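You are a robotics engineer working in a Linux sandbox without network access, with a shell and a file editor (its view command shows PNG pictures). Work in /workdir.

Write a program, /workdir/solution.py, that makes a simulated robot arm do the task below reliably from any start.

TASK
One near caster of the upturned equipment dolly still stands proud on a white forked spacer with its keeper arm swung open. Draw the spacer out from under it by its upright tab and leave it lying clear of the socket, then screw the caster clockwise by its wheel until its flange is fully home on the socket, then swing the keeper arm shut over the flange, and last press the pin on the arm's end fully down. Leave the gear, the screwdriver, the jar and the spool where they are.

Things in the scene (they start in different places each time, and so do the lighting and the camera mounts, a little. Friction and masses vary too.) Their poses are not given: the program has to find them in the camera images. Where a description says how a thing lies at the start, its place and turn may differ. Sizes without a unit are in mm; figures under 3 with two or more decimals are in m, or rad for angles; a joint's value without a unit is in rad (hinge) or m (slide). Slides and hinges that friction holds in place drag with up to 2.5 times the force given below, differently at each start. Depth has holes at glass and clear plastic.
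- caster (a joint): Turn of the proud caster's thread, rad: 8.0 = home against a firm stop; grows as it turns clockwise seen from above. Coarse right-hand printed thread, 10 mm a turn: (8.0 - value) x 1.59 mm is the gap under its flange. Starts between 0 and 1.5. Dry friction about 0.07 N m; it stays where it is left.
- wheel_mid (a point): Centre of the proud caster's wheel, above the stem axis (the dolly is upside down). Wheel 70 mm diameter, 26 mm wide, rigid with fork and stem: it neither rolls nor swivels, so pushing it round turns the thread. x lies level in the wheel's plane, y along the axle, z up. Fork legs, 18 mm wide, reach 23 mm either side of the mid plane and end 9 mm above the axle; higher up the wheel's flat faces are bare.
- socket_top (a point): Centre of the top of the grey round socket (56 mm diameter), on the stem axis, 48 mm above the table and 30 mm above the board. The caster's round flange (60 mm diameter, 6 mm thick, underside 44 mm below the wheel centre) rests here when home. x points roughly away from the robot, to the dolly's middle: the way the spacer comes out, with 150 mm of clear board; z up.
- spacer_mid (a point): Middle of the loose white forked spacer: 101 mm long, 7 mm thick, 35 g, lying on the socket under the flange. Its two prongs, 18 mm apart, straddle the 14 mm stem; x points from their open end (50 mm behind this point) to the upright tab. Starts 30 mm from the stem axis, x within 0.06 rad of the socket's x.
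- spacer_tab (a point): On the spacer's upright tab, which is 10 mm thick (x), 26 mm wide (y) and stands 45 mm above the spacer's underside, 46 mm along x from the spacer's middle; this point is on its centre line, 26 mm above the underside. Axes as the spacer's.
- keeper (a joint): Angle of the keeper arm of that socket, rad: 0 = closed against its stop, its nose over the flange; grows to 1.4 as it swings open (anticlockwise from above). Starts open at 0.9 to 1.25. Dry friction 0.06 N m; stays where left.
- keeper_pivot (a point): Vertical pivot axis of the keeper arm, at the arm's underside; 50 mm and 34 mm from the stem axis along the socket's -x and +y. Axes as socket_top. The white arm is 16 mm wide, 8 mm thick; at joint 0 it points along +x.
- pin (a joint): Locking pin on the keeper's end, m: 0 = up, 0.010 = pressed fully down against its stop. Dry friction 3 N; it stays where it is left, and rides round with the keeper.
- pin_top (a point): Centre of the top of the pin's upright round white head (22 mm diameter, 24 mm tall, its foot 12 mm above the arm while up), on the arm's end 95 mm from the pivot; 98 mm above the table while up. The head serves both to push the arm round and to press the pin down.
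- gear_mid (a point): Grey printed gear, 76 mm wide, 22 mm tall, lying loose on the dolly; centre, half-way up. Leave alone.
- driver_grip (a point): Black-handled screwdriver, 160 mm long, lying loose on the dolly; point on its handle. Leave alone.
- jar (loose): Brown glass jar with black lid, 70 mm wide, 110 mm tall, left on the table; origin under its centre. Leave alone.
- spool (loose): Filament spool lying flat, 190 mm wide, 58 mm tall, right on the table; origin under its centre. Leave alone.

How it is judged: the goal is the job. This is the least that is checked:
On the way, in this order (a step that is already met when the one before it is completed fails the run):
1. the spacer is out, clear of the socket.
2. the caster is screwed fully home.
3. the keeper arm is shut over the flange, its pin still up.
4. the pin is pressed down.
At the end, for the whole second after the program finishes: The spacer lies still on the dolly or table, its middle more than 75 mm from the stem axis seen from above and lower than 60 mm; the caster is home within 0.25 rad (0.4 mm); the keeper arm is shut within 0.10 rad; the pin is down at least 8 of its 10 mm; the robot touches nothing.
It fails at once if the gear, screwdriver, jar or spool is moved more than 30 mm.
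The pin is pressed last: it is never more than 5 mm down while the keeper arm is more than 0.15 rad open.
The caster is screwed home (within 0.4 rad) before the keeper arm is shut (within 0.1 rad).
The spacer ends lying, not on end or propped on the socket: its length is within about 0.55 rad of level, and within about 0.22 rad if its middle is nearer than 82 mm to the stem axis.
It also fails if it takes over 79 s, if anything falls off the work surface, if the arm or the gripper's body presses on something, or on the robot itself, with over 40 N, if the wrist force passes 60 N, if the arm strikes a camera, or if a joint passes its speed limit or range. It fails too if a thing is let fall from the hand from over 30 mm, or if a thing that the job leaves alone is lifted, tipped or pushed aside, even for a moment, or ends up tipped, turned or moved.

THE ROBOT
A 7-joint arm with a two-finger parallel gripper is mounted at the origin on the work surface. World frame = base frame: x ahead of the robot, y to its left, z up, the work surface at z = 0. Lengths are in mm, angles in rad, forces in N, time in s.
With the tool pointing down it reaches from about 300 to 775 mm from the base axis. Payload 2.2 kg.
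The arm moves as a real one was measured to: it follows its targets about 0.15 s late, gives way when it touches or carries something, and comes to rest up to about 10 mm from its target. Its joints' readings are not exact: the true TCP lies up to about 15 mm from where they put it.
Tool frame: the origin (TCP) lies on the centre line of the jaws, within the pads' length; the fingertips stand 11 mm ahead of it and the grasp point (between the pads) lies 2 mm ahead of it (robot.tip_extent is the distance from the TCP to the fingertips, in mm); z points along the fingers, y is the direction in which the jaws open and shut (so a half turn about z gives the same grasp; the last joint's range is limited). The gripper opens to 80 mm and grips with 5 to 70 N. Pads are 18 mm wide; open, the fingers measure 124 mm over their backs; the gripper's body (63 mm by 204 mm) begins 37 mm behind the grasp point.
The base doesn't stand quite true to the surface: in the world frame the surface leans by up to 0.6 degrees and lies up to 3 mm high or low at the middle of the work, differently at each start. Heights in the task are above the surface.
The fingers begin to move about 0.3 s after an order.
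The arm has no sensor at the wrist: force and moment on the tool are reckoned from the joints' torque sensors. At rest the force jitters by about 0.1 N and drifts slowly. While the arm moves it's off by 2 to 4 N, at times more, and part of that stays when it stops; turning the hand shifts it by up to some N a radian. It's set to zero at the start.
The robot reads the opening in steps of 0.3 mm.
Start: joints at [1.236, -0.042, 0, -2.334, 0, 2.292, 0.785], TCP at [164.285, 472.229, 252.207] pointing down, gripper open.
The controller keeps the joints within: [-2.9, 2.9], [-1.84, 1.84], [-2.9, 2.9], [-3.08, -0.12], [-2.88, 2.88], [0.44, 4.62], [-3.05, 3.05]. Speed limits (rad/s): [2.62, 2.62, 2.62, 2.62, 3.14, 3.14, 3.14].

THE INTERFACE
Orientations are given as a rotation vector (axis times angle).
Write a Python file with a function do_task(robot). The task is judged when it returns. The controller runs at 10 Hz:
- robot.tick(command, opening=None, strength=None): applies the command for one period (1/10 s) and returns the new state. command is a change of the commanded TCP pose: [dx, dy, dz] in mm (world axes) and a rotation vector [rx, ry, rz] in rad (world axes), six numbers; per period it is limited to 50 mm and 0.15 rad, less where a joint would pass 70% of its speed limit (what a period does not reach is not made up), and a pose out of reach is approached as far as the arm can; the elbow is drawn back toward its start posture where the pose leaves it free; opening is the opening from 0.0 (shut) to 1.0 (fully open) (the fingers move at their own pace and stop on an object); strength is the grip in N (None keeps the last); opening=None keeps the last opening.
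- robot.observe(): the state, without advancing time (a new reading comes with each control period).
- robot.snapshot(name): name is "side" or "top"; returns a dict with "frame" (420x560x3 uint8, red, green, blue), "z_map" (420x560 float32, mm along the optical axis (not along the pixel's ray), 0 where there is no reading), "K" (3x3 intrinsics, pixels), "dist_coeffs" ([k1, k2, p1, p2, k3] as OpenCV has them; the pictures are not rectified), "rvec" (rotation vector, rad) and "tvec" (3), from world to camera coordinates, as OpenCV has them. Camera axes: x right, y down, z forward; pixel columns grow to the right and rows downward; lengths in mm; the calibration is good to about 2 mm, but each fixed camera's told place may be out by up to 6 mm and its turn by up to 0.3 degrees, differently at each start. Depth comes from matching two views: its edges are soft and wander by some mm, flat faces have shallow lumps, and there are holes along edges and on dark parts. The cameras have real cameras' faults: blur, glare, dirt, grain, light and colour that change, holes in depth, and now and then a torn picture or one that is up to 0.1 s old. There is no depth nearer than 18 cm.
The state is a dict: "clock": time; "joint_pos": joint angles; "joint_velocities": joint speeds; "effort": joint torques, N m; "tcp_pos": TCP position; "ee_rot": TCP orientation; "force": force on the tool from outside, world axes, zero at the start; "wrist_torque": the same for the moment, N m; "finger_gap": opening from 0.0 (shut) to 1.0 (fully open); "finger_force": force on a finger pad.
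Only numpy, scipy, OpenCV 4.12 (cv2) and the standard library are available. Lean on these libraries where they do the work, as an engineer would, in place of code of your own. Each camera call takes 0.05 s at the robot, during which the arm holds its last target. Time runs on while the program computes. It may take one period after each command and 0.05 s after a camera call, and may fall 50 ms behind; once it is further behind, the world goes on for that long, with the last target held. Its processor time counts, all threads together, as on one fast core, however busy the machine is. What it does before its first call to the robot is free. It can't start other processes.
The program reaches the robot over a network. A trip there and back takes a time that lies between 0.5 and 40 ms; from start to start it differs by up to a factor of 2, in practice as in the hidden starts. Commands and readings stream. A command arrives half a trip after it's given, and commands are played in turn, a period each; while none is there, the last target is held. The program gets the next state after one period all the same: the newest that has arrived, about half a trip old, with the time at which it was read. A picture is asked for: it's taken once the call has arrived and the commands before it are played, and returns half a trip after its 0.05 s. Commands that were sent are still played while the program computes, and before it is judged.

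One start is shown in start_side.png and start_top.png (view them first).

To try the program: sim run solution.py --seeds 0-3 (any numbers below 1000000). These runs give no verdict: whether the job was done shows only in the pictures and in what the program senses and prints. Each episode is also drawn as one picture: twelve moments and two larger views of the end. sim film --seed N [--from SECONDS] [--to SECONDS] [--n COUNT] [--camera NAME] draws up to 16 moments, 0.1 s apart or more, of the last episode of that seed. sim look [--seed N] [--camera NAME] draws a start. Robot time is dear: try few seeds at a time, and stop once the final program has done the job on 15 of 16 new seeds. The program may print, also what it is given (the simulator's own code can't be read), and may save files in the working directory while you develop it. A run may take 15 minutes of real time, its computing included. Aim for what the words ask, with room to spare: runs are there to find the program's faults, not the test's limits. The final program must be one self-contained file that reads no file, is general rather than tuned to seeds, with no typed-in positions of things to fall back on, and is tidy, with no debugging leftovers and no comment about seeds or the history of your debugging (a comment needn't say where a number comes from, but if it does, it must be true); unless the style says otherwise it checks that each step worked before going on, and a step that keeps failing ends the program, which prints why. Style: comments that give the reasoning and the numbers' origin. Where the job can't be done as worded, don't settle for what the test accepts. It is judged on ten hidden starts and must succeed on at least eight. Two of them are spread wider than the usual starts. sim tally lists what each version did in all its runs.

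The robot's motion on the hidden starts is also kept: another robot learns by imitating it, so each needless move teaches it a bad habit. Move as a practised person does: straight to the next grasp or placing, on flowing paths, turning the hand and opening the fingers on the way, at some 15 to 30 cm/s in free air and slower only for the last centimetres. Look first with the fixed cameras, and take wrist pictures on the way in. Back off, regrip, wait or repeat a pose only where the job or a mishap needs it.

View /workdir/start_side.png

View /workdir/start_top.png

```bash
cd /workdir; ls -la; sim --help; sim run --help; sim look --help; sim film --help; nproc; python3 -c "import matplotlib; print(1)"; python3 -V
```

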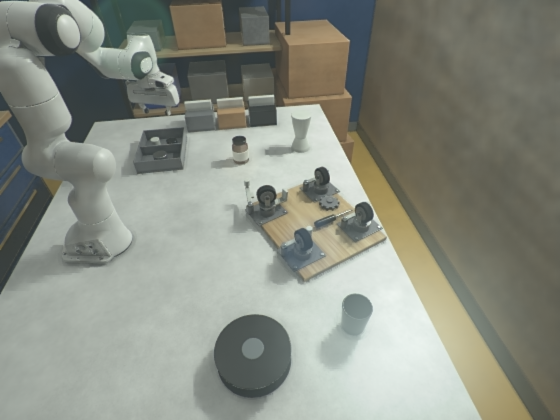

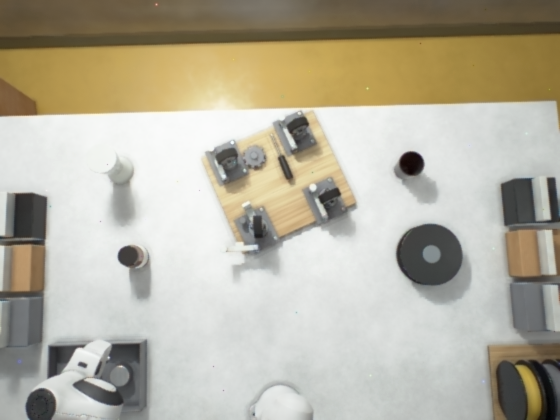

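```text
total 452
drwxr-xr-x  3 agent agent   4096 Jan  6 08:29 .
drwxr-xr-x 23 root  root    4096 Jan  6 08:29 ..
drwxr-xr-x  2 agent agent   4096 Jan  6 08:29 pics
-rw-r--r--  1 agent agent 226876 Jan  1  1970 start_side.png
-rw-r--r--  1 agent agent 219923 Jan  1  1970 start_top.png
usage: sim [-h] {run,look,film,tally} ...

positional arguments:
  {run,look,film,tally}

options:
  -h, --help            show this help message and exit
usage: sim run [-h] [--seeds SEEDS] [--film] program

positional arguments:
  program

options:
  -h, --help     show this help message and exit
  --seeds SEEDS
  --film
usage: sim look [-h] [--seed SEED] [--camera CAMERA]

options:
  -h, --help       show this help message and exit
  --seed SEED
  --camera CAMERA
usage: sim film [-h] [--seed SEED] [--from START] [--to STOP] [--n N]
                [--camera CAMERA]

options:
  -h, --help       show this help message and exit
  --seed SEED
  --from START
  --to STOP
  --n N
  --camera CAMERA
4
Python 3.13.15
Traceback (most recent call last):
  File "<string>", line 1, in <module>
    import matplotlib; print(1)
    ^^^^^^^^^^^^^^^^^
ModuleNotFoundError: No module named 'matplotlib'
```

```bash
cd /workdir; mkdir -p data; cat > cap.py <<'E'
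import numpy as np, pickle, os, time
def do_task(robot):
    s=robot.observe()
    out={'state':s,'top':[],'side':[]}
    for i in range(4):
        for n in ('top','side'):
            out[n].append(robot.snapshot(n))
    k=0
    while os.path.exists(f'/workdir/data/c{k}.pkl'): k+=1
    pickle.dump(out,open(f'/workdir/data/c{k}.pkl','wb'))
    print(k,s,robot.tip_extent,[a for a in dir(robot) if a[0]!='_'])
    for n in ('top','side'):
        print({a:b for a,b in out[n][0].items() if a not in('frame','z_map')})
E
sim run cap.py --seeds 0; ls pics data; sim look --seed 1; python3 -c "import scipy,cv2;print(scipy.__version__,cv2.__version__)"; pip list 2>/dev/null
```

```text
seed 0: ran (1.83 s)
  peaks (forces smoothed over 0.04 s; joint_speed as a share of its limit): {'wrist_N': 0.03, 'joint_speed': 0.0}
  printed:
    0 {'clock': 0.0, 'joint_pos': array([ 1.23589836e+00, -4.26924693e-02,  9.54351088e-05, -2.33634298e+00,
           -1.52600311e-07,  2.29228070e+00,  7.85403321e-01]), 'joint_velocities': array([-1.39270790e-03, -4.61384184e-04, -1.07247942e-03,  1.36561037e-03,
            1.40294282e-03,  2.32899639e-03,  7.39496488e-05]), 'effort': array([-5.61453435e-02, -2.68795852e+01, -9.08967842e-02,  2.09554809e+01,
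            4.66403785e-01,  2.33825043e+00,  1.60100137e-02]), 'tcp_pos': array([164.02831592, 471.48039119, 251.75456629]), 'ee_rot': array([ 2.55988155e+00,  1.81978026e+00, -1.74945493e-03]), 'force': array([0., 0., 0.]), 'wrist_torque': array([-0.00372074, -0.00240671, -0.00559659]), 'finger_force': 0.0, 'finger_gap': 0.9983478260869564} 11.0 ['PlanningError', 'observe', 'snapshot', 'tick', 'tip_extent']
    {'K': array([[469.04375,   0.     , 279.5    ],
           [  0.     , 469.04375, 209.5    ],
           [  0.     ,   0.     ,   1.     ]]), 'dist_coeffs': array([0., 0., 0., 0., 0.]), 'rvec': array([ 2.14157787, -2.15797121,  0.1409455 ]), 'tvec': array([ -36.56870201,  613.71777847, 1431.1471359 ])}
    {'K': array([[341.8625 ,   0.     , 283.56   ],
           [  0.     , 341.38125, 212.11625],
           [  0.     ,   0.     ,   1.     ]]), 'dist_coeffs': array([-0.05513,  0.06234, -0.00062,  0.00087, -0.02063]), 'rvec': array([ 2.28903686, -0.16697124,  0.08229741]), 'tvec': array([-607.78029533,   98.24158101, 1157.78737354])}
1 run
data:
c0.pkl

pics:
picture: /workdir/pics/look_1.png
1.16.1 4.12.0
```

```bash
cd /workdir; sim run cap.py --seeds 1-11 | grep -E "^seed|^    [0-9]+ " | cut -c1-60; ls data; cat > v.py <<'E'
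import pickle,cv2,numpy as np,sys
from scipy.spatial.transform import Rotation as R
def load(k): return pickle.load(open(f'data/c{k}.pkl','rb'))
def cloud(s,z=None):
    z=s['z_map'] if z is None else z
    v,u=np.mgrid[:420,:560]
    n=cv2.undistortPoints(np.stack([u,v],-1).reshape(-1,1,2).astype(np.float64),s['K'],s['dist_coeffs']).reshape(420,560,2)
    p=np.dstack([n*z[...,None],z])
    Rm=R.from_rotvec(s['rvec']).as_matrix()
    return (p-s['tvec'])@Rm
E
python3 - <<'E'
from v import *
d=load(0)
ims=[]
for n in('top','side'):
    s=d[n][0];P=cloud(s);h=P[...,2]
    print(-R.from_rotvec(s['rvec']).as_matrix().T@s['tvec'])
    c=cv2.applyColorMap(np.clip((h+10)*255/160,0,255).astype('u1'),cv2.COLORMAP_TURBO);c[s['z_map']==0]=0
    ims.append(np.hstack([s['frame'][...,::-1],c]))
cv2.imwrite('pics/a.png',cv2.resize(np.vstack(ims),None,fx=1.5,fy=1.5))
E
```

View /workdir/pics/a.png

View /workdir/pics/look_1.png

```text
seed 1: ran (1.82 s)
    1 {'clock': 0.0, 'joint_pos': array([ 1.23590047e+00, -4
seed 2: ran (1.83 s)
    3 {'clock': 0.0, 'joint_pos': array([ 1.23590274e+00, -4
seed 3: ran (1.77 s)
    2 {'clock': 0.0, 'joint_pos': array([ 1.23590100e+00, -4
seed 4: ran (1.82 s)
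    4 {'clock': 0.0, 'joint_pos': array([ 1.23590096e+00, -4
seed 5: ran (1.83 s)
    5 {'clock': 0.0, 'joint_pos': array([ 1.23590119e+00, -4
seed 6: ran (1.82 s)
    6 {'clock': 0.0, 'joint_pos': array([ 1.23589841e+00, -4
seed 7: ran (1.79 s)
    8 {'clock': 0.0, 'joint_pos': array([ 1.23589898e+00, -4
seed 8: ran (1.77 s)
    7 {'clock': 0.0, 'joint_pos': array([ 1.23590042e+00, -4
seed 9: ran (1.77 s)
    9 {'clock': 0.0, 'joint_pos': array([ 1.23590286e+00, -4
seed 10: ran (1.77 s)
    10 {'clock': 0.0, 'joint_pos': array([ 1.23590003e+00, -
seed 11: ran (1.79 s)
    11 {'clock': 0.0, 'joint_pos': array([ 1.23590263e+00, -
c0.pkl
c1.pkl
c10.pkl
c11.pkl
c2.pkl
c3.pkl
c4.pkl
c5.pkl
c6.pkl
c7.pkl
c8.pkl
c9.pkl
[ 415.46501589  -46.22424499 1500.4736072 ]
[ 478.58784368 -883.34626641  842.71759651]
```

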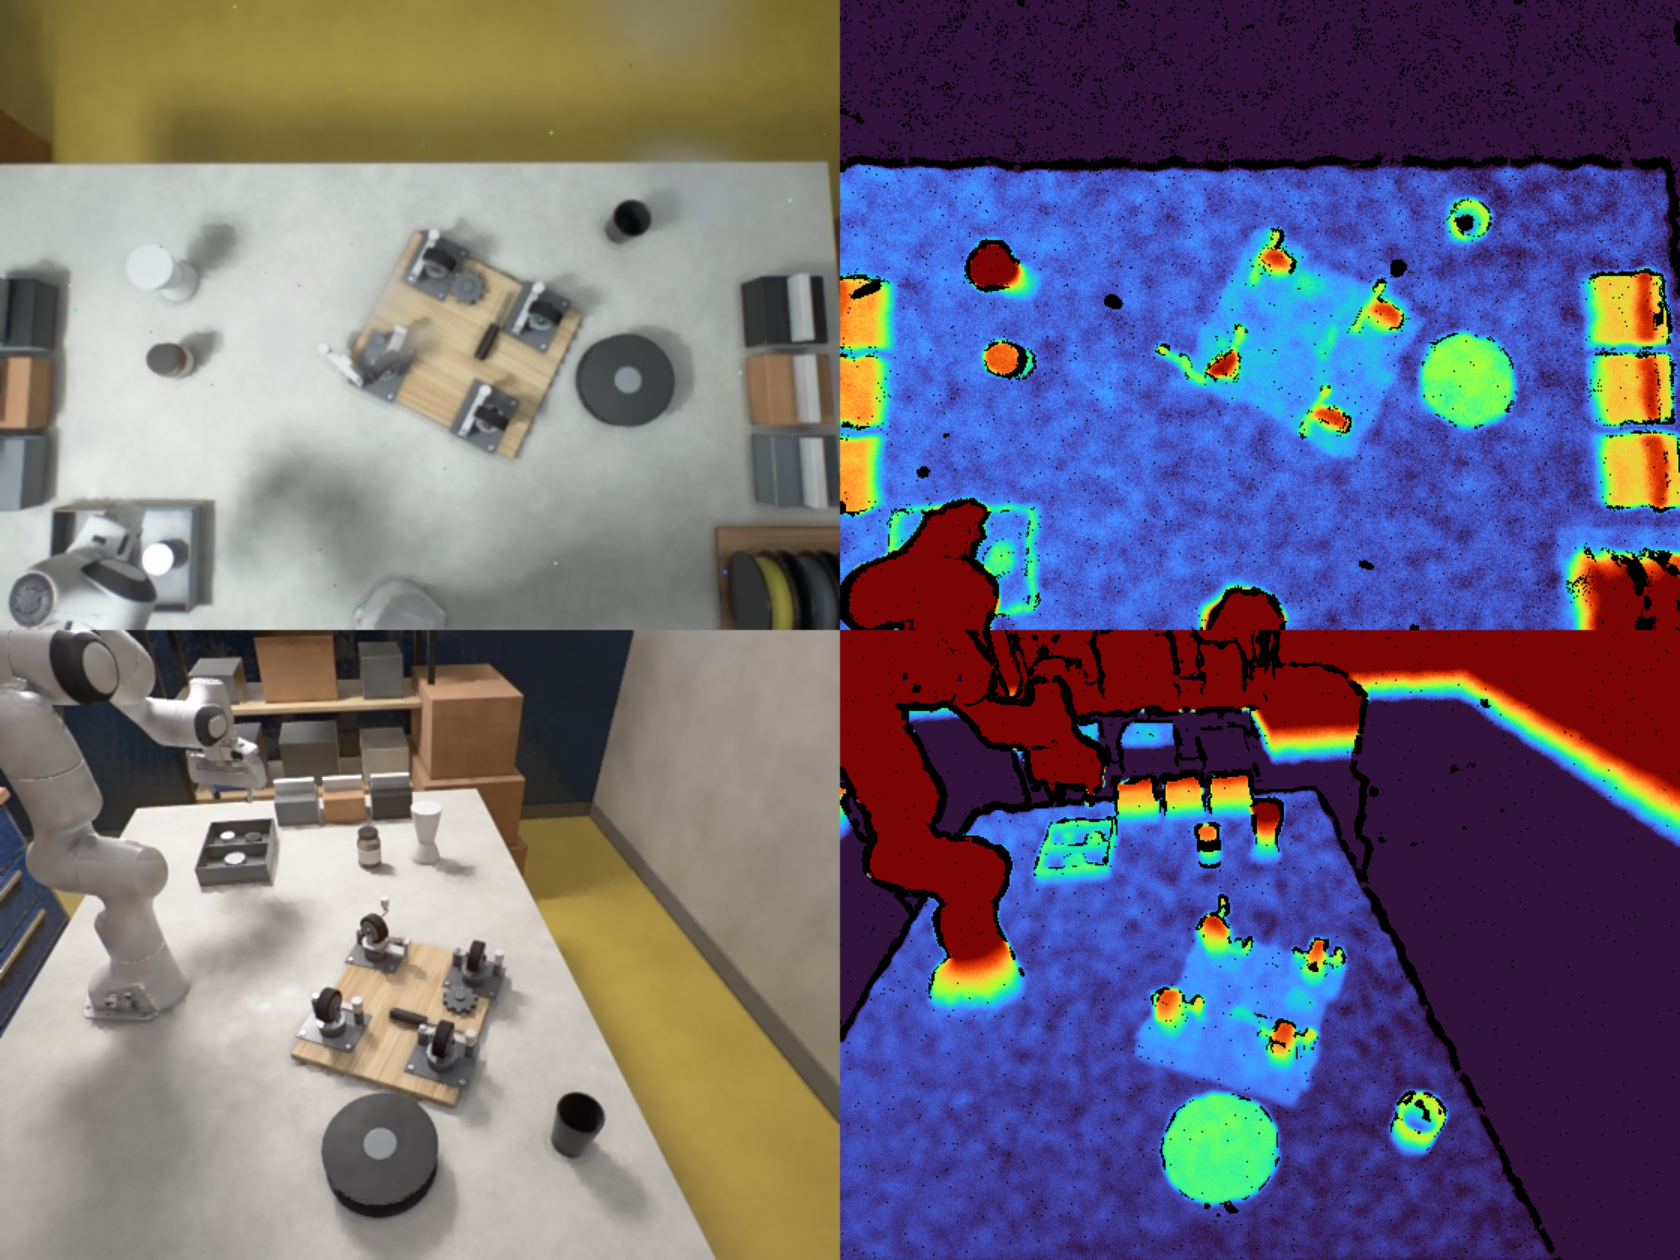

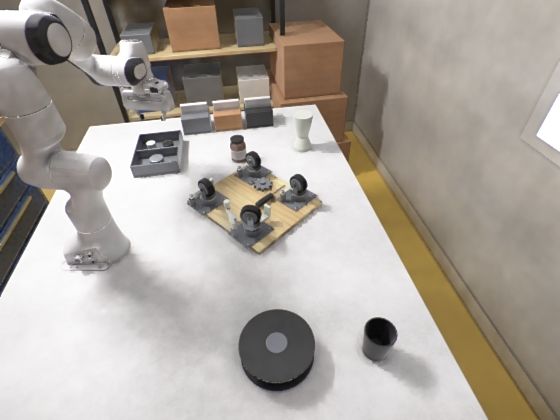

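```bash
cd /workdir; cat >> v.py <<'E'
def proj(s,P):
    return cv2.projectPoints(np.asarray(P,float).reshape(-1,3),s['rvec'],s['tvec'],s['K'],s['dist_coeffs'])[0].reshape(-1,2)
def medz(ss):
    z=np.stack([s['z_map'] for s in ss]);n=(z>0).sum(0)
    return z.sum(0)/np.maximum(n,1)
E
python3 - <<'E'
from v import *
for g in range(3):
  rows=[]
  for k in range(g*4,g*4+4):
    d=load(k);s=d['top'][0];P=cloud(s,medz(d['top']))
    f=np.mean([x['frame'] for x in d['top']],0).astype('u1')
    hsv=cv2.cvtColor(f,cv2.COLOR_RGB2HSV)
    m=(hsv[...,1]>50)&(P[...,2]>8)&(P[...,2]<30)&(abs(P[...,1])<450)&(P[...,0]>250)
    c=np.median(P[m],0);print(k,c)
    row=[]
    for n in('top','side'):
        s=d[n][0];h=cloud(s,medz(d[n]))[...,2];f=np.mean([x['frame'] for x in d[n]],0).astype('u1')
        u,v=proj(s,c+[-30,0,20])[0].astype(int);r=95
        cm=cv2.applyColorMap(np.clip((h+10)*255/160,0,255).astype('u1'),cv2.COLORMAP_TURBO);cm[medz(d[n])==0]=0
        for im in(f[...,::-1],cm): row.append(cv2.resize(im[v-r:v+r,u-r:u+r],(480,480),interpolation=cv2.INTER_CUBIC))
    rows.append(np.hstack(row))
  cv2.imwrite(f'pics/a{g}.png',np.vstack(rows))
E
```

View /workdir/pics/a0.png

View /workdir/pics/a1.png

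View /workdir/pics/a2.png

```text
0 [ 521.73005266 -144.00578335   23.35895819]
1 [497.86559865 137.36138206  18.10542207]
2 [604.9475864  -92.78972926  26.22470358]
3 [712.06372761 -17.74520122  24.23092165]
4 [606.42825123 -33.97953295  25.58088623]
5 [629.17393927  39.94777176  12.45046277]
6 [546.75251218  57.0730922   23.22201499]
7 [568.7015649   34.04008022  18.55740645]
8 [733.29466918  67.42488325  24.14827436]
9 [683.59319653 -54.04711305  20.75549735]
10 [713.56326295 -37.05460437  10.51730308]
11 [456.91070243 185.27359505  15.35658411]
```

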